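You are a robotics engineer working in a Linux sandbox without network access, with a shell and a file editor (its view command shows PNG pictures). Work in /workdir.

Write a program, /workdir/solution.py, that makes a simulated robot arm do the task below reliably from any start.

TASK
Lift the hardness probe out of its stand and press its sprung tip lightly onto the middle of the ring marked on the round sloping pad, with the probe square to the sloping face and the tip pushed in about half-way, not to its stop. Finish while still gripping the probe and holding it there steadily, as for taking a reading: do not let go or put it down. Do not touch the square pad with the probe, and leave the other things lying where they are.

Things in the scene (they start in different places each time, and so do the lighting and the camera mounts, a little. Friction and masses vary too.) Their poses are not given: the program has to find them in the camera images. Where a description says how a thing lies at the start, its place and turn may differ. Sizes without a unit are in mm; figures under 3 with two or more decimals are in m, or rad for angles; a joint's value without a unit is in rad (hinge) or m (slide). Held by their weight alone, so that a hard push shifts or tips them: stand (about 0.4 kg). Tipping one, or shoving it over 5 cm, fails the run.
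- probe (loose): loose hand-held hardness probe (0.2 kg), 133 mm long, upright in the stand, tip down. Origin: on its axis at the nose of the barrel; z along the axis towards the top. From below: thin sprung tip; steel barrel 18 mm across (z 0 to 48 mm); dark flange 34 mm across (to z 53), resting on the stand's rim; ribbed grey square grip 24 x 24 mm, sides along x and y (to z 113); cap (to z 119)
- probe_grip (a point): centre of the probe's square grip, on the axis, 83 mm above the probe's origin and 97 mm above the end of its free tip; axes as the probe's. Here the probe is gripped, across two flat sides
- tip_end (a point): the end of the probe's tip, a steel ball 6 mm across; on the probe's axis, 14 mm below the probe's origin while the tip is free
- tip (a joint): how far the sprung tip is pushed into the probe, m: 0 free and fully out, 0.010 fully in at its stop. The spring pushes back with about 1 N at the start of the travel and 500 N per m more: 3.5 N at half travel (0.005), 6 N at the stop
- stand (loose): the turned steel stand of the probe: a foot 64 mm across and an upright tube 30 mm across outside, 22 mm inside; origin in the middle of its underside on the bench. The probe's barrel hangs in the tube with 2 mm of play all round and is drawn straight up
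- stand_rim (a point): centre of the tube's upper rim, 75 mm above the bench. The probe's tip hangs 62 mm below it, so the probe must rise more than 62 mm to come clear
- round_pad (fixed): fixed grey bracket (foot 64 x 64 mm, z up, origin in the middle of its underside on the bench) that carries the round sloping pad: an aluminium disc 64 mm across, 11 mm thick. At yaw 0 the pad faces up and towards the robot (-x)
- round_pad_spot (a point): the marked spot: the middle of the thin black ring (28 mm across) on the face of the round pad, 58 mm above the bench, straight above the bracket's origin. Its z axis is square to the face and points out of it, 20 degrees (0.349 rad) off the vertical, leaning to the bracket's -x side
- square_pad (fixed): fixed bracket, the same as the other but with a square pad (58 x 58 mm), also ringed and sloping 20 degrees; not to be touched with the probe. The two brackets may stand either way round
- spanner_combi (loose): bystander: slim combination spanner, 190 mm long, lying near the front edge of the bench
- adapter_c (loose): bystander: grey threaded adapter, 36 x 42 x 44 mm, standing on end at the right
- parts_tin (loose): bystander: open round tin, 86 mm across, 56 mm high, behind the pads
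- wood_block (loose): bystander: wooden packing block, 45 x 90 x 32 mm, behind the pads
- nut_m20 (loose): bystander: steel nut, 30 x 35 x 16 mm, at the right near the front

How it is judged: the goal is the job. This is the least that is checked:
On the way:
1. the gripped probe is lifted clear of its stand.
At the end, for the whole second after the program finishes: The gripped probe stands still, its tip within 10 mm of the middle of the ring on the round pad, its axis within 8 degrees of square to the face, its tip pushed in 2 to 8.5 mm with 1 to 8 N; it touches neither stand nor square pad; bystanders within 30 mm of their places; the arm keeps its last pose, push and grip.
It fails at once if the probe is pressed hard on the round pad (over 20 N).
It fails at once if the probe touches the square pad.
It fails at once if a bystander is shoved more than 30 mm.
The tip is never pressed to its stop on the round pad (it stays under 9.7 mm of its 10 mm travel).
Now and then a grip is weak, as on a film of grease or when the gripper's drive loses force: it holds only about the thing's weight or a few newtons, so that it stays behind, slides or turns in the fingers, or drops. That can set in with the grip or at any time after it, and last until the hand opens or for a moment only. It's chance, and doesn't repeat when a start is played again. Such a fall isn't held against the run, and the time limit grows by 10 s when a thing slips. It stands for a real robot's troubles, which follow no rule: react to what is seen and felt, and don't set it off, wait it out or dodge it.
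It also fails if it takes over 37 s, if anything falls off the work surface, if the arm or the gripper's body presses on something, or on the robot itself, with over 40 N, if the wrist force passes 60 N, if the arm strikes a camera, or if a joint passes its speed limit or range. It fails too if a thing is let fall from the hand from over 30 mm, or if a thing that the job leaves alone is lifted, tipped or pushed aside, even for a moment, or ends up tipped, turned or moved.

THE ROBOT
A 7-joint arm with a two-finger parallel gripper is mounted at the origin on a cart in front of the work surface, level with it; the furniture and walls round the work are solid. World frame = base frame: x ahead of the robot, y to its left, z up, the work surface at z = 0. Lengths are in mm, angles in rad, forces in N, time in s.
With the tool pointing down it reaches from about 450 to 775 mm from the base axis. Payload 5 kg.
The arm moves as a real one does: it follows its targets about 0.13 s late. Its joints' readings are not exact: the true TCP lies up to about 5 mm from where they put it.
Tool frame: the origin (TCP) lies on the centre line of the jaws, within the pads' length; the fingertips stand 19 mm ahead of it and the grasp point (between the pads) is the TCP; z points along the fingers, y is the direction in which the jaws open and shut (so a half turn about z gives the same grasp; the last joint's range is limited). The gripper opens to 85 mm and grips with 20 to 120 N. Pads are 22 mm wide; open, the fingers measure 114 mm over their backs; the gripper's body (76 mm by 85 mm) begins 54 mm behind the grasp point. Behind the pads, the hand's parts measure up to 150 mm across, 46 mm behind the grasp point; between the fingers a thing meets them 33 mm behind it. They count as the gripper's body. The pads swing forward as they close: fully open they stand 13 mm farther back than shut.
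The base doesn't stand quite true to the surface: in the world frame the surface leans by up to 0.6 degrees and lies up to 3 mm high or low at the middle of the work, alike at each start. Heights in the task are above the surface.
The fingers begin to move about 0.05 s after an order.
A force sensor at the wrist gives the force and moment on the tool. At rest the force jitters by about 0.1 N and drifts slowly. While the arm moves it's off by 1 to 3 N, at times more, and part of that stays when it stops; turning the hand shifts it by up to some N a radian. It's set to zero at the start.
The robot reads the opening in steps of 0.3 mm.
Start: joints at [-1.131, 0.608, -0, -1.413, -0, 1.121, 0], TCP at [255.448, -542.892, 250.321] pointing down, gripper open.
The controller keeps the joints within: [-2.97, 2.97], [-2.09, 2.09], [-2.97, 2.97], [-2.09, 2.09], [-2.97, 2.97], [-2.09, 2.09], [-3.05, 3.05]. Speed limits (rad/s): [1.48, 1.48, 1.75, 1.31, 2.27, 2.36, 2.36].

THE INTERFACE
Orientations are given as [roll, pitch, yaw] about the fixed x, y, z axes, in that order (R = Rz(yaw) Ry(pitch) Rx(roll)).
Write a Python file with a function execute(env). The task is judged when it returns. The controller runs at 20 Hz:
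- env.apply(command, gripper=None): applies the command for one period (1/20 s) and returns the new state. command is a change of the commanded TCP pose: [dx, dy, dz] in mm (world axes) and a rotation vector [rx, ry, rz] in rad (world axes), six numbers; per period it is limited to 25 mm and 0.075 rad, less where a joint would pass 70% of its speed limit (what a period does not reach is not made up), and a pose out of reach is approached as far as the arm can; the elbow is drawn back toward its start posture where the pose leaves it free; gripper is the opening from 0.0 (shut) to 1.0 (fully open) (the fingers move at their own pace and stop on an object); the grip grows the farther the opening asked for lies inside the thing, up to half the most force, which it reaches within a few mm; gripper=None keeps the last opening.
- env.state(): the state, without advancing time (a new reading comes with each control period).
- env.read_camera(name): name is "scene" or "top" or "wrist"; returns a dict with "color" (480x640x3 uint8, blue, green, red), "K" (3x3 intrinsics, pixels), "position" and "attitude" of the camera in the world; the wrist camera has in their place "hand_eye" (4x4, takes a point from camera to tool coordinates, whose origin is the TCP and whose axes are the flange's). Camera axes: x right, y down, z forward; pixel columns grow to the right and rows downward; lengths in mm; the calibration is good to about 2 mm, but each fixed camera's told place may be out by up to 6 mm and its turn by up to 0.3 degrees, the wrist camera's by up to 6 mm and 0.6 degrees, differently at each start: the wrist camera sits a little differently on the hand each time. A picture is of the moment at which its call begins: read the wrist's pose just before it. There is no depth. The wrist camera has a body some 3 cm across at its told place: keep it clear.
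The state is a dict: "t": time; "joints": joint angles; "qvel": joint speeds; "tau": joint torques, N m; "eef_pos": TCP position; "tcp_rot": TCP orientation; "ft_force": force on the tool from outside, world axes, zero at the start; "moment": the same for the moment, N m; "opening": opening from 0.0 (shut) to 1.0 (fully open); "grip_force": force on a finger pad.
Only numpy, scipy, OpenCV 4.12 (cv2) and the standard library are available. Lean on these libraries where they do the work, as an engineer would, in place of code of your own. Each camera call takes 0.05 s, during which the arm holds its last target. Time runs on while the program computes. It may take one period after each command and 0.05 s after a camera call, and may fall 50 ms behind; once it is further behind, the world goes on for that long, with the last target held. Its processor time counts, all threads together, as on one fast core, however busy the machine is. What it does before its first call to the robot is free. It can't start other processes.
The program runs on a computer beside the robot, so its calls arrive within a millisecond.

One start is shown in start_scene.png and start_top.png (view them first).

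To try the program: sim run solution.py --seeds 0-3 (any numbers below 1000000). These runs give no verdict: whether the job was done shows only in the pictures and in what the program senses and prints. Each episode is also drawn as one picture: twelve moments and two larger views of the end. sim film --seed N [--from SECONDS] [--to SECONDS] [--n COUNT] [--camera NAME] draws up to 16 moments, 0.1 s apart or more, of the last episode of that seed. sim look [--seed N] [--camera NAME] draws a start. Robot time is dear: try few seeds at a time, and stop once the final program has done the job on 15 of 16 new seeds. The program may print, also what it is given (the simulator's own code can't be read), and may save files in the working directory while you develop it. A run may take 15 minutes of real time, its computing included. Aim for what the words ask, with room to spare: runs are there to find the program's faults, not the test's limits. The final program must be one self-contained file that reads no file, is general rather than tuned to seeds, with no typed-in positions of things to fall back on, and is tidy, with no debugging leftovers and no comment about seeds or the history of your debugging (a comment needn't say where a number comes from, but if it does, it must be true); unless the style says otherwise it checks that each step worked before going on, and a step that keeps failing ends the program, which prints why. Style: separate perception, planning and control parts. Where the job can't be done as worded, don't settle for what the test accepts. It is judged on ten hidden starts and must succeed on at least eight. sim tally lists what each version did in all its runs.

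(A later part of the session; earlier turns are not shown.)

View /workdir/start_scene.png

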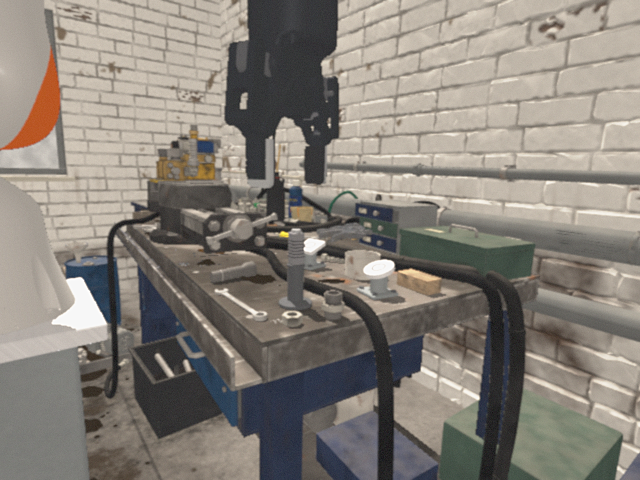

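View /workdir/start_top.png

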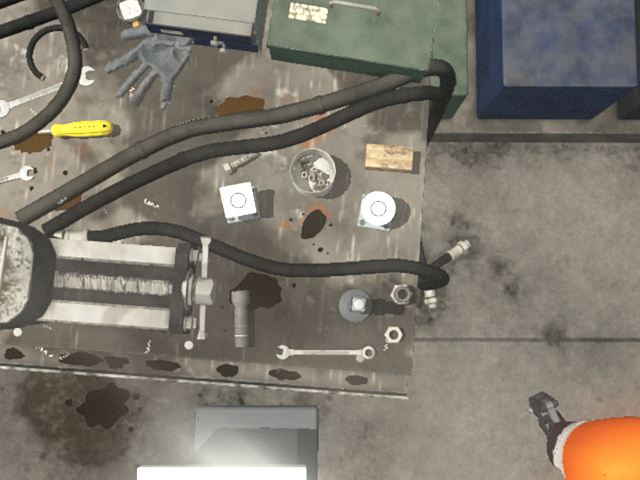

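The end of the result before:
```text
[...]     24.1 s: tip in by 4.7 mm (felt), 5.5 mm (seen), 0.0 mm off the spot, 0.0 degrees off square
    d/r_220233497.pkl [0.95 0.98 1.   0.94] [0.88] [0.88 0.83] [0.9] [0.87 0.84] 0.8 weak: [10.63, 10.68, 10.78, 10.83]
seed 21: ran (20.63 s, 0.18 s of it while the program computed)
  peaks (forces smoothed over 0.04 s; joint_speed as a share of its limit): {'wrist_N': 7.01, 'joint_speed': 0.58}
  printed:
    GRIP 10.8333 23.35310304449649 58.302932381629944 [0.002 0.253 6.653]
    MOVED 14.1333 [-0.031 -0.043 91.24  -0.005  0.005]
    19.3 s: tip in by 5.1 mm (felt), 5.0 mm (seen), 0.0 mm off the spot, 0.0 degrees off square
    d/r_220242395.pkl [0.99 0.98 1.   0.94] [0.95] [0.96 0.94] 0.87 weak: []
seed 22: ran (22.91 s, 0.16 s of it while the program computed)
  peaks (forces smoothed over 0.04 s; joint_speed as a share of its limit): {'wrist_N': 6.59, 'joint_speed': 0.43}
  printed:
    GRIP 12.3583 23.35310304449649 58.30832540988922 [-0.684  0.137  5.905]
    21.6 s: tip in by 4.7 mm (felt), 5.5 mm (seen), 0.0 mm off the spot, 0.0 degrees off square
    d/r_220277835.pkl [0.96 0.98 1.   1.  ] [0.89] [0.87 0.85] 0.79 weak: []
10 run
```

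```bash
cd /workdir; cat > inj.py <<'E'

_apply=_Rec.apply
def _inj(s,c,g=None):
    t=s.env.state()['t']
    if g==0.0 and not hasattr(s,'t0'): s.t0=t; s.n=0; s.g=0.2
    if hasattr(s,'t0') and not getattr(s,'done',False):
        if g==1.0: s.done=True
        elif MODE=='blip' and t>s.t0+AT:
            s.n+=1
            if s.n==1: g=WIDTH/85; print('INJ',t)
            else: g=0.0; s.done=True
        elif MODE=='weak' and t>s.t0+AT:
            F=s.env.state()['grip_force']; s.n+=1
            s.g+=(np.clip((F-FT)*0.012,-1,0.6) if F<55 else 0.6)/85; g=s.g
            if s.n%6==0: print('W',round(t,2),round(F,2),round(s.g*85,2))
    return _apply(s,c,g)
_Rec.apply=_inj
E
mk(){ cat perc.py ctl.py rec.py inj.py > $1; echo "$2" >> $1; }
mk i1.py "MODE,AT,WIDTH='blip',3.0,24.5"; mk i2.py "MODE,AT,FT='weak',5.2,0.7"
sim run i1.py --seeds 21 | grep -v drawn;  sim run i2.py --seeds 15 | grep -v drawn
```

```text
seed 21: ran (20.35 s, 0.15 s of it while the program computed)
  peaks (forces smoothed over 0.04 s; joint_speed as a share of its limit): {'wrist_N': 6.98, 'joint_speed': 0.58}
  printed:
    GRIP 10.8 23.35310304449649 58.305339217185974 [-0.122  0.546  6.64 ]
    INJ 13.25
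    MOVED 14.1 [-0.034 -0.011 96.009  0.    -0.001]
    19.0 s: tip in by 5.3 mm (felt), 4.8 mm (seen), 0.0 mm off the spot, 0.0 degrees off square
    d/r_220386499.pkl [0.99 0.98 1.   0.94] [0.95] [0.96 0.94] 0.86 weak: [13.35]
1 run
seed 15: ran (19.75 s, 0.15 s of it while the program computed)
  peaks (forces smoothed over 0.04 s; joint_speed as a share of its limit): {'wrist_N': 6.91, 'joint_speed': 0.54}
  printed:
    GRIP 11.5 23.35310304449649 58.32013249397278 [-0.742 -0.304  6.337]
    W 16.45 58.69 20.6
    W 16.8 58.69 24.2
    MOVED 17.15 [ 0.052 -0.046 97.419 -0.005 -0.005]
    W 17.2 0.68 24.19
    W 17.55 0.8 24.19
    W 17.85 0.89 24.2
    W 18.15 0.77 24.21
    18.4 s: tip in by 4.2 mm (felt), 5.4 mm (seen), 0.7 mm off the spot, 0.4 degrees off square
    d/r_220444002.pkl [0.97 0.99 1.   1.  ] [0.85] [0.86 0.85] 0.88 weak: [16.85]
1 run
```

```bash
cd /workdir; mk(){ cat perc.py ctl.py rec.py inj.py > $1; echo "$2" >> $1; }
mk i1.py "MODE,AT,WIDTH='blip',3.0,29"; mk i2.py "MODE,AT,WIDTH='blip',1.85,25.5"; mk i3.py "MODE,AT,WIDTH='blip',1.6,45"
sim run i1.py --seeds 21 | grep -v drawn;  sim run i2.py --seeds 15 | grep -v drawn; sim run i3.py --seeds 18 | grep -v drawn
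```

```bash
cd /workdir; cat perc.py ctl.py
```

```text
seed 21: ran (20.06 s, 0.46 s of it while the program computed)
  peaks (forces smoothed over 0.04 s; joint_speed as a share of its limit): {'wrist_N': 6.99, 'joint_speed': 0.58}
  printed:
    GRIP 10.8333 23.35310304449649 58.30499768257141 [0.03  0.263 6.5  ]
    INJ 13.2833
    HELD [  0.   0. 101.  -0.   0.] [ -0.036  -0.444 101.526  -0.004  -0.001] 0.5280898876404494
    HELD [  1.    0.  110.4   0.    0. ] [  1.035  -0.61  110.625  -0.004  -0.001] 0.7640449438202247
    MOVED 14.1333 [  1.035  -0.61  110.625  -0.004  -0.001]
    18.7 s: tip in by 5.9 mm (felt), 4.3 mm (seen), 0.0 mm off the spot, 0.0 degrees off square
    d/r_220760762.pkl [0.99 0.98 1.   0.94] [0.95] [0.96 0.94] 0.81 weak: [13.43]
1 run
seed 15: ran (36.81 s, 0.86 s of it while the program computed)
  peaks (forces smoothed over 0.04 s; joint_speed as a share of its limit): {'wrist_N': 6.98, 'joint_speed': 0.54}
  printed:
    GRIP 11.5083 23.35310304449649 58.31985533237457 [-0.826 -0.344  6.555]
    INJ 12.8083
    HELD [  0.   0. 102.  -0.   0.] [ -0.025  -0.14  101.484   0.013  -0.001] 0.6179775280898876
    HELD [ -1.    0.  110.4   0.    0. ] [ -0.31   -0.141 108.561  -0.001   0.002] 0.9213483146067416
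    MOVED 12.9583 [ -0.31   -0.141 108.561  -0.001   0.002]
    13.0 s: the grip gave way on lifting
    GRIP 20.6333 23.35310304449649 58.29059422016144 [-0.485 -0.233  6.63 ]
    MOVED 20.8333 [ 0.065  0.08  91.641 -0.005 -0.   ]
    21.2 s: the grip gave way on lifting
    MOVED 21.3833 [ 0.102 -0.025 97.486 -0.005  0.003]
    MOVED 21.8333 [ 0.146 -0.131 98.538 -0.009  0.006]
    GRIP 26.95 23.35310304449649 58.31714630126953 [-0.58  -0.163  6.363]
    35.4 s: tip in by 4.1 mm (felt), 5.5 mm (seen), 0.0 mm off the spot, 0.0 degrees off square
    d/r_220875985.pkl [0.97 0.99 1.   1.  ] [0.85] [0.86 0.85] [0.84] [0.84 0.84] [0.84] [0.82 0.84] 0.86 weak: [20.78, 20.83, 20.93, 20.98]
1 run
seed 18: ran (27.9 s, 0.35 s of it while the program computed)
  peaks (forces smoothed over 0.04 s; joint_speed as a share of its limit): {'wrist_N': 6.02, 'joint_speed': 0.43}
  printed:
    GRIP 11.9083 23.35310304449649 58.412965536117554 [ 0.301 -0.136  5.49 ]
    12.5 s: the grip gave way on lifting
    MOVED 12.6583 [ 0.048  0.206 97.325 -0.002 -0.001]
    INJ 12.9083
    MOVED 13.1083 [ 0.087  0.227 98.356 -0.005 -0.002]
    GRIP 18.05 23.35310304449649 58.4133642911911 [0.121 0.396 4.801]
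    26.6 s: tip in by 5.5 mm (felt), 4.8 mm (seen), 0.0 mm off the spot, 0.0 degrees off square
    d/r_220951566.pkl [0.94 0.97 1.   1.  ] [0.92] [0.85 0.82] [0.87] [0.85 0.81] 0.77 weak: [12.06, 12.11, 12.21, 12.26]
1 run
```

```text
"""Take the hardness probe from its stand and hold it, half pressed, on the round pad.

Lengths are in mm, angles in rad, forces in N.  Poses are 4x4 matrices.
"""
from collections import namedtuple

import cv2
import numpy as np
from scipy.ndimage import gaussian_filter1d
from scipy.optimize import least_squares
from scipy.spatial.transform import Rotation

cv2.setNumThreads(1)

# Pad: frame on the marked spot, z out of the face.
SPOT_HEIGHT = 58.0
PAD_SLOPE = 0.349
RING_RADIUS = 14.0
DISC_RADIUS = 32.0

# Probe: frame on the axis at the nose of the barrel, z towards the cap.
TIP_Z = -14.0
NOSE_Z, NOSE_RADIUS = 5.4, 9.0          # where the barrel starts to taper
FLANGE_Z, FLANGE_RADIUS = (48.0, 53.0), 17.0
GRIP_Z, GRIP_HALF = (55.7, 112.2), 12.0   # ends of the flat sides
GROOVE_Z = np.arange(68.0, 99.0, 6.0)
CAP_Z, CAP_RADIUS = (113.9, 118.2), (9.8, 9.15)
STOWED_HEIGHT = 27.0        # of the probe's origin while it hangs in the stand

# Grey side strips of the open fingers, in the tool frame.
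STRIP_X, STRIP_Y, STRIP_Z = 11.0, (45.3, 50.3), (-30.0, 4.3)


class Failure(Exception):
    """A step did not work; the message says why."""


class Slip(Failure):
    """The probe is not held as it should be, and has to be gripped afresh."""


def pose(position=(0, 0, 0), rotvec=(0, 0, 0)):
    T = np.eye(4)
    T[:3, :3] = Rotation.from_rotvec(rotvec).as_matrix()
    T[:3, 3] = position
    return T


def pose_from_rpy(position, rpy):
    return pose(position, Rotation.from_euler("xyz", rpy).as_rotvec())


def turn_between(A, B):
    """Rotation vector, in world axes, that turns pose A into pose B."""
    return Rotation.from_matrix(B[:3, :3] @ A[:3, :3].T).as_rotvec()


def transform(T, points):
    return points @ T[:3, :3].T + T[:3, 3]


def yaw_of(T):
    return np.arctan2(T[1, 0], T[0, 0])


inv = np.linalg.inv
SH=[]


# --------------------------------------------------------------------------
# Perception
# --------------------------------------------------------------------------

# Samples along an outline: points, directions, and what is seen there.
Outline = namedtuple("Outline", "points tangents kind")
EDGE, DARK_LINE, BRIGHT_RIGHT = range(3)


def segment(a, b, count, kind):
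    a, b = np.array(a, float), np.array(b, float)
    tangent = (b - a) / np.linalg.norm(b - a)
    return Outline(np.linspace(a, b, count), np.tile(tangent, (count, 1)), np.full(count, kind))


def arc(radius, z, count, kind, middle=0.0, span=2 * np.pi):
    a = middle + span * ((np.arange(count) + 0.5) / count - 0.5)
    return Outline(np.c_[radius * np.cos(a), radius * np.sin(a), np.full(count, z)],
                   np.c_[-np.sin(a), np.cos(a), np.zeros(count)], np.full(count, kind))


def facets(radius, z, count, middle, span):
    """Edge of a turned part of the probe, which shows twelve flats; radius is to their corners."""
    points = arc(1, 0, count, EDGE, middle, span).points
    flat = (np.floor(np.arctan2(points[:, 1], points[:, 0]) / (np.pi / 6)) + 0.5) * np.pi / 6
    out = np.c_[np.cos(flat), np.sin(flat), np.zeros(count)]
    points *= radius * np.cos(np.pi / 12) / (points * out).sum(axis=1, keepdims=True)
    return Outline(points + (0, 0, z), np.cross((0, 0, 1), out), np.full(count, EDGE))


def join(outlines):
    return Outline(*(np.concatenate(part) for part in zip(*outlines)))


def pad_outline():
    return join([arc(RING_RADIUS, 0, 60, DARK_LINE), arc(DISC_RADIUS, 0, 60, EDGE)])


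def finger_outline():
    (inner, outer), (root, tip) = STRIP_Y, STRIP_Z
    parts = []
    for left, right in ((inner, outer), (-outer, -inner)):
        parts += [segment((STRIP_X, left, root + 3), (STRIP_X, left, tip - 3), 4, BRIGHT_RIGHT),
                  segment((STRIP_X, right, tip - 3), (STRIP_X, right, root + 3), 4, BRIGHT_RIGHT)]
    return join(parts)


def grip_line(out, offset, z, count, kind):
    """A line across the side of the grip that faces `out`."""
    middle, along = np.multiply(out, offset) + (0, 0, z), np.cross((0, 0, 1), out) * (GRIP_HALF - 4)
    return segment(middle - along, middle + along, count, kind)


def grooved_side(out):
    return ([grip_line(out, GRIP_HALF, z, 6, DARK_LINE) for z in GROOVE_Z]
            + [grip_line(out, GRIP_HALF, GRIP_Z[0], 5, EDGE)])


def stowed_outline(eye):
    """What a camera at `eye` (probe frame, above the cap) sees of the probe in its stand."""
    bearing = np.arctan2(eye[1], eye[0])
    parts = [facets(CAP_RADIUS[0], CAP_Z[0], 14, bearing, 2.8),
             facets(CAP_RADIUS[1], CAP_Z[1], 24, bearing, 2 * np.pi),
             facets(FLANGE_RADIUS, FLANGE_Z[1], 10, bearing, 1.4)]
    for out in ((1, 0, 0), (0, 1, 0), (-1, 0, 0), (0, -1, 0)):
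        facing = (eye @ out - GRIP_HALF) / np.linalg.norm(eye - (0, 0, GROOVE_Z.mean()))
        if facing > 0.14:
            parts += grooved_side(out)
        elif facing < 0.03:
            parts.append(grip_line(out, GRIP_HALF - 0.3, GRIP_Z[1], 12, EDGE))
    return join(parts)


def held_outline():
    """What the fingers and the palm leave in view of a held probe, its +x side to the camera."""
    return join(grooved_side((1, 0, 0)) + [
        facets(CAP_RADIUS[0], CAP_Z[0], 12, 0, np.pi),
        facets(CAP_RADIUS[1], CAP_Z[1], 16, 0, 4 * np.pi / 3),
        facets(FLANGE_RADIUS, FLANGE_Z[0], 12, 0, 2 * np.pi / 3),
        facets(NOSE_RADIUS, NOSE_Z, 8, 0, 2 * np.pi / 3)])


class Picture:
    """An image with its intrinsics and the pose of its mount (the camera's own, or the tool's)."""

    def __init__(self, frame, mount):
        self.color, self.K, self.mount = frame["color"], frame["K"], mount
        self.grey = cv2.cvtColor(self.color, cv2.COLOR_BGR2GRAY).astype(np.float32)
        self.log = np.log(self.grey + 20)

    def pixels(self, T, points):
        """Pixels of points whose frame has pose T (or a stack of poses) in the camera frame."""
        P = self.K @ T[..., :3, :]
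        q = points @ np.swapaxes(P[..., :3], -1, -2) + P[..., None, :, 3]
        return q[..., :2] / q[..., 2:]

    def normals(self, T, outline):
        uv = self.pixels(T, outline.points)
        t = self.pixels(T, outline.points + 0.1 * outline.tangents) - uv
        return uv, t[..., ::-1] * (1, -1) / np.linalg.norm(t, axis=-1, keepdims=True)

    def sample(self, uv):
        return cv2.remap(self.log, uv.astype(np.float32), None, cv2.INTER_LINEAR,
                         borderMode=cv2.BORDER_REPLICATE)

    def support(self, poses, outline):
        """For each pose in the camera frame, how well the image bears the outline out (0 to 1)."""
        uv, n = self.normals(poses, outline)
        t = n[..., ::-1] * (1, -1)
        left, right, ahead, behind = (self.sample(uv + 1.6 * d) for d in (n, -n, t, -t))
        contrast = np.where(outline.kind == DARK_LINE,
                            np.minimum(left, right) - self.sample(uv), abs(left - right))
        return np.clip((contrast - 1.5 * abs(ahead - behind)) / 0.12, 0, 1).mean(axis=1)

    def snap(self, T, outline, reach):
        """Search `reach` pixels across the outline: best pixels, their normals and weights."""
        uv, n = self.normals(T, outline)
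        offsets = np.arange(-reach - 3, reach + 3.1, 0.5)
        profile = self.sample(uv[:, None] + offsets[:, None] * n[:, None])
        slope = gaussian_filter1d(profile, 1.5, order=1)
        dip = 3 * gaussian_filter1d(profile - profile.mean(axis=1, keepdims=True), 2.0, order=2)
        response = np.choose(outline.kind[:, None], [abs(slope), dip, -slope])
        rows, best = np.arange(len(uv)), np.argmax(response[:, 6:-6], axis=1) + 6
        a, b, c = (response[rows, best + k] for k in (-1, 0, 1))
        shift = offsets[best] + 0.25 * np.clip((a - c) / np.minimum(a - 2 * b + c, -1e-6), -1, 1)
        return uv + shift[:, None] * n, n, np.clip(b / 0.02, 0, 1)


def fit_outlines(sightings, x, prior, spread, reaches):
    """Adjust parameters x so that outlines lie on the image.

    sightings: (picture, outline, function from x to the outline's pose in the camera frame).
    Returns x and, per sighting, the share of the outline that was found where it should be.
    """
    for reach in reaches:
        found = [picture.snap(place(x), outline, reach) for picture, outline, place in sightings]

        def misses(x):
            return [((picture.pixels(place(x), outline.points) - uv) * n).sum(axis=1)
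                    for (picture, outline, place), (uv, n, _) in zip(sightings, found)]

        def residuals(x):
            miss = np.concatenate([m * weight for m, (_, _, weight) in zip(misses(x), found)])
            return np.r_[np.arcsinh(2 * miss) / 2, (x - prior) / spread]     # outliers count less

        x = least_squares(residuals, x, x_scale=spread, ftol=1e-3, max_nfev=12).x
    return x, [np.mean((abs(miss) < 1.2) & (weight > 0.4))
               for miss, (_, _, weight) in zip(misses(x), found)]


class Overview:
    """Rough places of things, from the top camera's image redrawn as a plan of the bench."""

    CORNER, SIZE, STEP = np.array([330.0, -480.0]), (340, 480), 1.5

    def __init__(self, picture):
        self.picture = picture

    def plan(self, image, height):
        grid = np.array([[self.STEP, 0, self.CORNER[0]], [0, self.STEP, self.CORNER[1]],
                         [0, 0, height], [0, 0, 1]])
        homography = self.picture.K @ inv(self.picture.mount)[:3] @ grid
        return cv2.warpPerspective(image, homography, self.SIZE, borderMode=cv2.BORDER_REPLICATE,
                                   flags=cv2.INTER_LINEAR | cv2.WARP_INVERSE_MAP)

    def likeness(self, image, height, radius, profile):
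        """Correlation of the plan at `height` with a round pattern, profile(distance from middle)."""
        n = int(radius / self.STEP)
        axis = np.arange(-n, n + 1) * self.STEP
        pattern = profile(np.hypot(*np.meshgrid(axis, axis))).astype(np.float32)
        padded = cv2.copyMakeBorder(self.plan(image, height), n, n, n, n, cv2.BORDER_REPLICATE)
        return cv2.matchTemplate(padded, pattern, cv2.TM_CCOEFF_NORMED)

    def take_peak(self, scores):
        _, score, _, cell = cv2.minMaxLoc(scores)
        cv2.circle(scores, cell, int(35 / self.STEP), -1, cv2.FILLED)
        return self.CORNER + self.STEP * np.array(cell), score

    def squareness(self, xy):
        """Fourfold ripple (mm) in how far the pad's even face reaches from its middle."""
        rays = arc(1, 0, 72, EDGE).points
        points = np.arange(20.0, 46.0)[:, None, None] * rays + (*xy, SPOT_HEIGHT)
        shade = self.picture.sample(self.picture.pixels(inv(self.picture.mount), points))
        extent = np.cumprod(abs(shade - np.median(shade[1])) < 0.07, axis=0).sum(axis=0)
        return 2 * abs(np.fft.rfft(extent)[4]) / len(extent)

    def round_pad(self):
        scores = self.likeness(self.picture.grey, SPOT_HEIGHT, 19,
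                               lambda r: -np.exp(-((r - RING_RADIUS + 0.4) / 1.6) ** 2))
        rings = [self.take_peak(scores) for _ in range(2)]
        if rings[1][1] < 0.5:
            raise Failure("the top camera does not show two ringed pads")
        return np.r_[min((xy for xy, _ in rings), key=self.squareness), SPOT_HEIGHT]

    def stowed_probe(self):
        """A bright cap over the stand's foot, which is bluer than the bench."""
        blue, _, red = cv2.split(self.picture.color.astype(np.float32))
        cap = self.likeness(self.picture.grey, STOWED_HEIGHT + CAP_Z[1], 22,
                            lambda r: np.clip((13 - r) / 4, 0, 1))
        foot = self.likeness((blue - red) / (blue + red + 20), 5, 40,
                             lambda r: np.clip((33 - r) / 2, 0, 1))
        xy, score = self.take_peak(cap + cv2.dilate(foot, np.ones((3, 3))))
        if score < 1.2:
            raise Failure("the top camera does not show the probe in its stand")
        return np.r_[xy, STOWED_HEIGHT]


def pad_pose(x):
    return pose(x[:3], (0, 0, x[3])) @ pose(rotvec=(0, -PAD_SLOPE, 0))


def held_pose(x):
    """Probe in the tool frame from (x, y, probe z at the TCP, pivot between the pads, roll)."""
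    return pose((x[0], x[1], 0), (x[4], x[3], 0)) @ pose((0, 0, x[2]), (np.pi, 0, 0))


def shifted(T, *ranges):
    """Stack of poses: T moved over a grid of offsets along its own axes."""
    offsets = np.stack(np.meshgrid(*ranges), axis=-1).reshape(-1, 3)
    poses = np.tile(T, (len(offsets), 1, 1))
    poses[:, :3, 3] = transform(T, offsets)
    return poses


class WristVision:
    """Fine poses from the wrist camera, whose true mounting it works out as it goes."""

    def __init__(self, hand_eye):
        self.hand_eye = hand_eye

    def from_world(self, picture):
        return inv(picture.mount @ self.hand_eye)

    def calibrate_on_pad(self, pictures, rough):
        """Fit the pad's pose and the camera's mounting to views of the pad and the open fingers."""
        told = self.hand_eye

        def from_tool(x):
            return inv(told @ pose(x[4:7], x[7:]))

        def pad_in(picture):
            return lambda x: from_tool(x) @ inv(picture.mount) @ pad_pose(x)

        x = prior = np.r_[rough, np.zeros(7)]
        spread = np.r_[8, 8, 4, 0.6, 4, 4, 4, 0.006, 0.006, 0.006]
        ring = arc(RING_RADIUS, 0, 40, DARK_LINE)
        x, _ = fit_outlines([(p, ring, pad_in(p)) for p in pictures], x, prior, spread, (30, 14, 6))
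        sightings = [(p, pad_outline(), pad_in(p)) for p in pictures]
        x, _ = fit_outlines(sightings, x, prior, spread, (5, 3))
        sightings += [(p, finger_outline(), from_tool) for p in pictures]
        x, shares = fit_outlines(sightings, x, prior, spread, (7, 3, 2))
        SH.append(("CAL",np.round(shares,2)))
        if min(shares[:len(pictures)]) < 0.6:
            raise Failure("the wrist camera does not show a round pad where it should be")
        self.hand_eye = inv(from_tool(x))
        return pad_pose(x)

    def refine_pad(self, picture, pad):
        """The pad's pose from one more view, or None if it is not seen there."""
        camera = self.from_world(picture)
        start = np.r_[pad[:3, 3], yaw_of(pad)]
        x, (share,) = fit_outlines([(picture, pad_outline(), lambda x: camera @ pad_pose(x))],
                                   start, start, np.array([1, 1, 1, 0.01]), (8, 4, 2))
        SH.append(("PAD",np.round(share,2)))
        return pad_pose(x) if share > 0.45 else None

    def stowed_probe(self, pictures, rough):
        """Pose of the upright probe near `rough`; its yaw is known up to quarter turns."""
        picture = pictures[-1]
        camera = self.from_world(picture)
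        steps = np.arange(-6.0, 6.1, 0.6)
        best_score, best = -1, None
        for yaw in np.arange(0, np.pi / 2, np.pi / 36):
            T = camera @ pose(rough, (0, 0, yaw))
            poses = shifted(T, steps, steps, [0])
            outline = stowed_outline(inv(T)[:3, 3])
            scores = picture.support(poses, outline) * np.sqrt(len(outline.points))
            if scores.max() > best_score:
                best_score = scores.max()
< truncated lines 349-360 >
...))
        SH.append(("PROBE",np.round(shares,2)))
        return upright(x) if shares[-1] > 0.5 else None

    def held_probe(self, picture, last):
        """Parameters of held_pose() for the probe between the fingers, or None if it is not there.

        Tries a short slide along its axis first, then any slide, shift and pivot.
        """
        camera, outline = inv(self.hand_eye), held_outline()
        searches = [([last[3]], [0], np.arange(-12.0, 8.1, 0.5), 0.2, 0.66),
                    (np.arange(-0.4, 0.41, 0.025), np.arange(-6.0, 6.1),
                     last[2] - np.arange(84.0, 132.0, 1.2), 2.0, 0.55)]
        for pivots, sideways, lengthways, side_spread, needed in searches:
            poses = np.concatenate([shifted(held_pose(np.r_[last[:3], pivot, last[4]]),
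                                            sideways, [0], lengthways) for pivot in pivots])
            T = poses[picture.support(camera @ poses, outline).argmax()]
            pivot = np.arctan2(-T[0, 2], -T[2, 2])
            z = T[2, 3] / np.cos(pivot)
            start = np.r_[T[0, 3] - z * np.sin(pivot), last[1], z, pivot, last[4]]
            x, (share,) = fit_outlines([(picture, outline, lambda x: camera @ held_pose(x))], start,
                                       start, np.array([side_spread, 0.5, 3, 0.03, 0.005]), (3, 2))
            if share < 0.72 or side_spread > 1: print("HELD", start, x, share)
            if share > needed:
                return x
        return None


# --------------------------------------------------------------------------
# Planning
# --------------------------------------------------------------------------

HOLD_Z = 91.0               # probe z at the TCP: pads on the grip, cap clear of the palm
WORK_YAW = -np.pi / 2       # jaws along the pad's slope, camera at the side
CLEAR_LIFT = 88.0           # takes the tip well above the stand's rim
VIEW_GAP, TOUCH_GAP = 35.0, 5.0     # tip above the pad for the last look, and before feeling for it
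PRELOAD, STIFFNESS, HALF_TRAVEL = 1.0, 0.5, 5.0


def tool_down(position, yaw):
    return pose_from_rpy(position, (np.pi, 0, yaw))


def raised(T, height):
    return pose((0, 0, height)) @ T


def between(A, B, share):
    T = pose(rotvec=share * turn_between(A, B)) @ A
    T[:3, 3] = A[:3, 3] + share * (B[:3, 3] - A[:3, 3])
    return T


def pad_viewpoints(spot):
    """Two views a quarter turn apart, which separates the camera's offset from the pad's place."""
    return [tool_down(spot + (-30, 0, 115), 0), tool_down(spot + (0, -20, 130), WORK_YAW)]


def probe_viewpoint(origin):
    """Above the cap and a little aside, so that the grip's grooves show."""
    return tool_down(origin + (0, -15, CAP_Z[1] + 30), WORK_YAW)


def grasp_pose(probe, wanted_yaw):
    """Jaws on the pair of flat sides that brings the tool nearest to the wanted yaw."""
    yaw = wanted_yaw + (yaw_of(probe) - wanted_yaw + np.pi / 4) % (np.pi / 2) - np.pi / 4
    return tool_down(probe[:3, 3] + (0, 0, HOLD_Z), yaw)


def press_pose(pad, held, gap):
    """Tool pose that puts the probe square to the pad, its free tip `gap` above the spot."""
    return pad @ pose((0, 0, gap - TIP_Z), (0, 0, WORK_YAW)) @ inv(held_pose(held))


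def tip_on_pad(pad, tool, held):
    """End of the free tip in the pad's frame, and the probe's angle off square."""
    T = inv(pad) @ tool @ held_pose(held)
    return transform(T, np.array([0, 0, TIP_Z])), np.arccos(min(T[2, 2], 1))


def slip_between(a, b):
    """How far the tip has moved in the hand between two holds."""
    tip = np.array([0, 0, TIP_Z])
    return np.linalg.norm(transform(held_pose(a), tip) - transform(held_pose(b), tip))


def depth_from_force(force):
    return (force - PRELOAD) / STIFFNESS


# --------------------------------------------------------------------------
# Control
# --------------------------------------------------------------------------

PERIOD = 0.05
FULL_OPENING = 85.0
MIN_GRIP_FORCE = 25.0
SLIP_NOISE, SLIP_LIMIT = 0.8, 2.5   # tip movement in the hand that is ignored, and that calls for a new grip
PRESS_STEP = 0.25                   # per period: slow enough for the force to read true
PRESS_LEAD = 0.8                    # how far the target runs ahead of the felt depth at that pace


class Arm:
    """Smooth straight moves, the gripper, and the arm's senses."""

    def __init__(self, env):
        self.env = env
        self.state = env.state()
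        self.target = self.tool

    @property
    def tool(self):
        return pose_from_rpy(self.state["eef_pos"], self.state["tcp_rot"])

    @property
    def opening(self):
        return self.state["opening"] * FULL_OPENING

    def step(self, target, gripper=None):
        change = np.r_[target[:3, 3] - self.target[:3, 3], turn_between(self.target, target)]
        self.state = self.env.apply(change, gripper)
        self.target = target

    def hold(self, seconds):
        """Keep still; returns the mean force over that time."""
        forces = []
        for _ in range(round(seconds / PERIOD)):
            self.step(self.target)
            forces.append(self.state["ft_force"])
        return np.mean(forces, axis=0)

    def path(self, goal, speed, turn_rate=1.2):
        """Targets from the present one to the goal, eased in and out, with the given top speeds."""
        start = self.target
        distance = np.linalg.norm(goal[:3, 3] - start[:3, 3])
        angle = np.linalg.norm(turn_between(start, goal))
        seconds = np.pi / 2 * max(distance / speed, angle / turn_rate, np.sqrt(distance / 600), PERIOD)
        phases = np.linspace(0, np.pi, int(seconds / PERIOD) + 2)[1:]
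        return [between(start, goal, share) for share in (1 - np.cos(phases)) / 2]

    def move(self, goal, speed=220.0):
        """Go to the goal and stop, making up what the controller's speed limits left out."""
        for _ in range(3):
            for target in self.path(goal, speed):
                self.step(target)
            self.hold(0.3)
            if (np.linalg.norm(self.state["eef_pos"] - goal[:3, 3]) < 0.6
                    and np.linalg.norm(turn_between(self.tool, goal)) < 0.005):
                return
            print("RESYNC", self.state["eef_pos"] - goal[:3, 3])
            self.hold(0.15)
            self.target = self.tool
        raise Failure("the arm does not reach its target")

    def move_while(self, goal, speed, all_well):
        """Go towards the goal, asking all_well() every few periods. True if it got there."""
        for count, target in enumerate(self.path(goal, speed), 1):
            self.step(target)
            if count % 3 == 0 and not all_well():
                self.hold(0.3)
                return False
        self.hold(0.3)
        return all_well()

    def lower_until_touch(self, lowest):
        """Go straight down until something pushes back or the TCP is at the given height."""
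        rest = self.hold(0.2)[2]
        while self.target[2, 3] > lowest and self.state["ft_force"][2] - rest < 4:
            self.step(raised(self.target, -0.7))

    def set_gripper(self, opening):
        """Open or shut, and wait for the fingers to stop."""
        widths = []
        while len(widths) < 40 and (len(widths) < 6 or np.ptp(widths[-3:]) > 0.2):
            self.step(self.target, opening)
            widths.append(self.opening)

    def wrist_picture(self):
        self.state = self.env.state()
        return Picture(self.env.read_camera("wrist"), self.tool)

    def fixed_picture(self, name):
        frame = self.env.read_camera(name)
        return Picture(frame, pose_from_rpy(frame["position"], frame["attitude"]))


class Job:
    """The steps of the task, each checked before the next."""

    GRIP_TRIES, PRESS_TRIES = 4, 4

    def __init__(self, env):
        self.arm = Arm(env)
        self.vision = WristVision(env.read_camera("wrist")["hand_eye"])
        self.pad = None         # pose of the marked spot
        self.stowed = None      # pose of the probe in its stand
        self.held = None        # how the probe sits in the hand, see held_pose()
        self.free_force = None  # wrist force with the probe hanging free above the pad

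    def run(self):
        self.survey()
        for _ in range(self.GRIP_TRIES):
            try:
                self.grip()
                self.lift()
                self.carry()
                return self.take_reading()
            except Slip as slip:
                print(f"{self.arm.state['t']:.1f} s: {slip}")
                self.put_back()
        raise Failure("the probe keeps slipping")

    def survey(self):
        overview = Overview(self.arm.fixed_picture("top"))
        spot, probe = overview.round_pad(), overview.stowed_probe()
        pictures = []
        for viewpoint in pad_viewpoints(spot):
            self.arm.move(viewpoint)
            pictures.append(self.arm.wrist_picture())
        self.pad = self.vision.calibrate_on_pad(pictures, spot)
        self.stowed = pose(probe + self.pad[:3, 3] - spot)    # the top camera errs alike on both

    def locate_stowed(self, pictures):
        """Add a view of the probe in its stand and update its pose."""
        pictures.append(self.arm.wrist_picture())
        probe = self.vision.stowed_probe(pictures, self.stowed[:3, 3])
        if probe is None:
            raise Failure("the wrist camera does not show the probe in its stand")
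        self.stowed = probe

    def holding(self):
        return abs(self.arm.opening - 2 * GRIP_HALF) < 7

    def firm(self):
        return self.arm.state["grip_force"] > MIN_GRIP_FORCE

    def see_in_hand(self):
        """Update how the probe is held. False if it is not seen between the fingers."""
        held = self.vision.held_probe(self.arm.wrist_picture(), self.held) if self.holding() else None
        if held is not None and slip_between(self.held, held) > SLIP_NOISE:
            print("MOVED", self.arm.state["t"], held)
            self.held = held
        return held is not None

    def track(self):
        if not (self.see_in_hand() or self.see_in_hand()):
            raise Slip("the probe is not seen between the fingers")

    def stays_as(self, held):
        return self.see_in_hand() and slip_between(held, self.held) < SLIP_LIMIT

    def grip(self):
        arm, pictures = self.arm, []
        arm.move(probe_viewpoint(self.stowed[:3, 3]))
        self.locate_stowed(pictures)
        grasp = grasp_pose(self.stowed, WORK_YAW + yaw_of(self.pad) / 2)
        arm.move(raised(grasp, 45))
        arm.move(raised(grasp, 8))
        self.locate_stowed(pictures)
        arm.move(grasp_pose(self.stowed, yaw_of(grasp)))
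        arm.set_gripper(0.0)
        print("GRIP", arm.state["t"], arm.opening, arm.state["grip_force"], arm.state["ft_force"])
        self.held = np.array([0, 0, HOLD_Z, 0, 0])
        self.stowed = arm.tool @ held_pose(self.held)
        self.track()
        if not self.firm():
            raise Slip("the grip is weak")

    def lift(self):
        held, above = self.held, raised(self.arm.target, CLEAR_LIFT)
        if not self.arm.move_while(above, 170, lambda: self.stays_as(held) and self.firm()):
            raise Slip("the grip gave way on lifting")

    def put_back(self):
        """Lower the probe into its stand if it is still in the hand, then open the hand."""
        arm = self.arm
        arm.hold(0.2)
        for _ in range(8):
            if not self.holding():
                break
            if np.linalg.norm((arm.tool - self.stowed)[:2, 3]) > 40:
                raise Failure("the probe is askew in the hand and cannot be put back")
            if not self.see_in_hand():
                arm.lower_until_touch(self.stowed[2, 3] + HOLD_Z)
                break
            held = self.held
            seat = raised(self.stowed @ inv(held_pose(held)), 1)
            if arm.move_while(seat, 90, lambda: self.stays_as(held)):
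                break
        else:
            raise Failure("the probe could not be put back in its stand")
        arm.set_gripper(1.0)

    def carry(self):
        self.arm.move(press_pose(self.pad, self.held, VIEW_GAP), 210)
        self.zero_force(0.15)
        pad = self.vision.refine_pad(self.arm.wrist_picture(), self.pad)
        if pad is None:
            raise Failure("the round pad is not seen below the probe")
        self.pad = pad

    def tip(self):
        return tip_on_pad(self.pad, self.arm.target, self.held)

    def zero_force(self, seconds):
        """Take the force at rest as zero, unless the probe has slid down onto the pad."""
        force = self.arm.hold(seconds)
        self.track()
        if self.tip()[0][2] > 1.5 or self.free_force is None:
            self.free_force = force

    def felt_depth(self, force):
        return depth_from_force((force - self.free_force) @ self.pad[:3, 2])

    def take_reading(self):
        """Press until sight and touch agree that the tip rests half in, square on the spot."""
        for _ in range(self.PRESS_TRIES):
            self.aim()
            self.zero_force(0.4)
            self.press()
            held = self.held
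            felt = self.felt_depth(self.arm.hold(0.5))
            self.track()
            tip, tilt = self.tip()
            seen, miss = -tip[2], np.linalg.norm(tip[:2])
            print(f"{self.arm.state['t']:.1f} s: tip in by {felt:.1f} mm (felt), {seen:.1f} mm (seen), "
                  f"{miss:.1f} mm off the spot, {np.degrees(tilt):.1f} degrees off square")
            if (abs((felt + seen) / 2 - HALF_TRAVEL) < 1.2 and abs(felt - seen) < 3 and miss < 4
                    and tilt < np.radians(4) and slip_between(held, self.held) < SLIP_NOISE):
                return
            self.pad = self.pad @ pose((0, 0, np.clip((felt - seen) / 2, -2, 2)))
        raise Failure("the tip does not come to rest half-way in")

    def aim(self):
        """Bring the tip just above the spot, starting over if the probe moves in the hand."""
        for _ in range(4):
            held = self.held
            if self.arm.move_while(press_pose(self.pad, held, TOUCH_GAP), 60, lambda: self.stays_as(held)):
                return
            self.track()
            if self.tip()[0][2] < 1.5:
                return      # it has slid onto the pad: drawing back would only pull it out of the hand

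    def press(self):
        """Creep in along the pad's normal until the tip is half in."""
        arm, felt = self.arm, []
        for count in range(200):
            if count % 5 == 4:
                self.track()
            felt.append(self.felt_depth(arm.state["ft_force"]))
            depths = np.mean(felt[-3:]) + PRESS_LEAD, -self.tip()[0][2]
            if np.mean(depths) > HALF_TRAVEL or max(depths) > HALF_TRAVEL + 2.5:
                break
            arm.step(pose(-PRESS_STEP * self.pad[:3, 2]) @ arm.target)
        arm.hold(0.3)


def execute(env):
    try:
        Job(env).run()
    except Failure as failure:
        print("Stopped:", failure)
```

```bash
cd /workdir; python3 - <<'E'
import re
s=open('perc.py').read()+open('ctl.py').read()
s=re.sub(r'^ *(SH\.append|SH=\[\]|print\("(RESYNC|MOVED|GRIP)"|if share < 0\.72).*\n','',s,flags=re.M)
def rep(a,b):
    global s
    assert s.count(a)==1,a
    s=s.replace(a,b)
a=s.index("        Tries a short slide");b=s.index("            poses = np.concatenate([shifted(held_pose")
s=s[:a]+'''        Tries a plain slide along its axis first, then a slide with any shift and pivot.
        """
        camera, outline = inv(self.hand_eye), held_outline()
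        searches = [([last[3]], [0], 0.5, 0.2, 0.66),
                    (np.linspace(-0.4, 0.4, 33), np.arange(-6.0, 6.1), 1.2, 2.0, 0.55)]
        for pivots, sideways, step, side_spread, needed in searches:
            lengthways = last[2] - np.arange(*HOLD_RANGE, step)
'''+s[b:]
a=s.index("TIP_Z = -14.0");b=s.index("# Grey side strips")
s=s[:a]+'''TIP_Z = -14.0
NOSE_Z, NOSE_RADIUS = 5.4, 9.0                      # where the barrel starts to taper
FLANGE_Z, FLANGE_RADIUS = (48.0, 53.0), 17.0
GRIP_Z, GRIP_HALF = (55.7, 112.2), 12.0             # ends of the flat sides, half their width
GROOVE_Z = np.arange(68.0, 99.0, 6.0)
CAP_Z, CAP_RADIUS = (113.9, 118.2), (9.8, 9.15)     # its lower and upper edge
STOWED_HEIGHT = 27.0                                # of the origin while it hangs in the stand
HOLD_RANGE = (84.0, 132.0)                          # z at the TCP, from palm to fingertips

'''+s[b:]
rep('''        pad = self.vision.refine_pad(self.arm.wrist_picture(), self.pad)
        if pad is None:
            raise Failure("the round pad is not seen below the probe")
        self.pad = pad
''','''        self.pad = self.vision.refine_pad(self.arm.wrist_picture(), self.pad)
''')
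rep("from one more view, or None if it is not seen there.","from one more view; unchanged if too little of the pad shows.")
rep("if share > 0.45 else None","if share > 0.45 else pad")
rep('''SLIP_NOISE, SLIP_LIMIT = 0.8, 2.5   # tip movement in the hand that is ignored, and that calls for a new grip
PRESS_STEP = 0.25                   # per period: slow enough for the force to read true
PRESS_LEAD = 0.8                    # how far the target runs ahead of the felt depth at that pace
''','''SLIP_NOISE = 0.8        # apparent tip movement in the hand that is ignored
SLIP_LIMIT = 2.5        # tip movement in the hand that stops a move
PRESS_STEP = 0.25       # per period: slow enough for the force to read true
PRESS_LEAD = 0.8        # how far the target runs ahead of the felt depth at that pace
''')
rep('''    CORNER, SIZE, STEP =''','''    # The plan covers the bench within the arm's reach: world (x, y) of its first cell, cells, mm a cell.
    CORNER, SIZE, STEP =''')
rep('''            held = self.held
            if self.arm.move_while(press_pose(self.pad, held, TOUCH_GAP), 60, lambda: self.stays_as(held)):
''','''            held, hover = self.held, press_pose(self.pad, self.held, TOUCH_GAP)
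            if self.arm.move_while(hover, 60, lambda: self.stays_as(held)):
''')
rep('''only pull it out of the hand
''','''only pull it out of the hand
        raise Failure("the probe keeps moving in the hand")
''')
rep('''            self.pad = self.pad @ pose((0, 0, np.clip''','''            # Before the next try, move the face half-way to where it was felt.
            self.pad = self.pad @ pose((0, 0, np.clip''')
rep('''        Job(env).run()
''','''        Job(env).run()
        print("Holding the probe on the spot.")
''')
open('solution.py','w').write(s)
E
grep -n "print" solution.py; awk 'length>105' solution.py
cat > e4.py <<'E'
import solution as S, pickle,glob,numpy as np
from solution import *
np.set_printoptions(precision=2,suppress=True,linewidth=200,legacy='1.25')
rng=np.random.default_rng(0);E=[];Q=[];none=0
for f in sorted(glob.glob('d/r_*')):
    log,pics=pickle.load(open(f,'rb'))
    top=[c for n,s,c in pics if n=='top'][0];W=[(s,c) for n,s,c in pics if n=='wrist'][1:]
    P=[Picture(c,pose_from_rpy(s['eef_pos'],s['tcp_rot'])) for s,c in W]
    o=Overview(Picture(top,pose_from_rpy(top['position'],top['attitude'])))
    w=WristVision(W[0][1]['hand_eye']);w.calibrate_on_pad(P[:2],o.round_pad())
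    for p in P[-14::4]:
        true=w.held_probe(p,np.array([0,0,91.,0,0]))
        for k in range(3):
            last=true+np.r_[rng.uniform(-1.5,1.5),0,rng.uniform(-5,25),rng.normal()*.06,0]
            x=w.held_probe(p,last)
            if x is None: none+=1;continue
            d=transform(held_pose(x),np.array([0,0,TIP_Z]))-transform(held_pose(true),np.array([0,0,TIP_Z]));E.append(abs(np.r_[d,np.degrees(x[3]-true[3])]))
print(len(E),none,np.percentile(E,[50,95,100],axis=0))
E
OMP_NUM_THREADS=1 python3 e4.py
```

```text
565:                print(f"{self.arm.state['t']:.1f} s: {slip}")
677:            print(f"{self.arm.state['t']:.1f} s: tip in by {felt:.1f} mm (felt), {seen:.1f} mm (seen), "
714:        print("Holding the probe on the spot.")
716:        print("Stopped:", failure)
252 0 [[0.08 0.14 0.71 0.14]
 [0.36 0.35 2.86 0.55]
 [1.7  0.49 5.28 1.46]]
```

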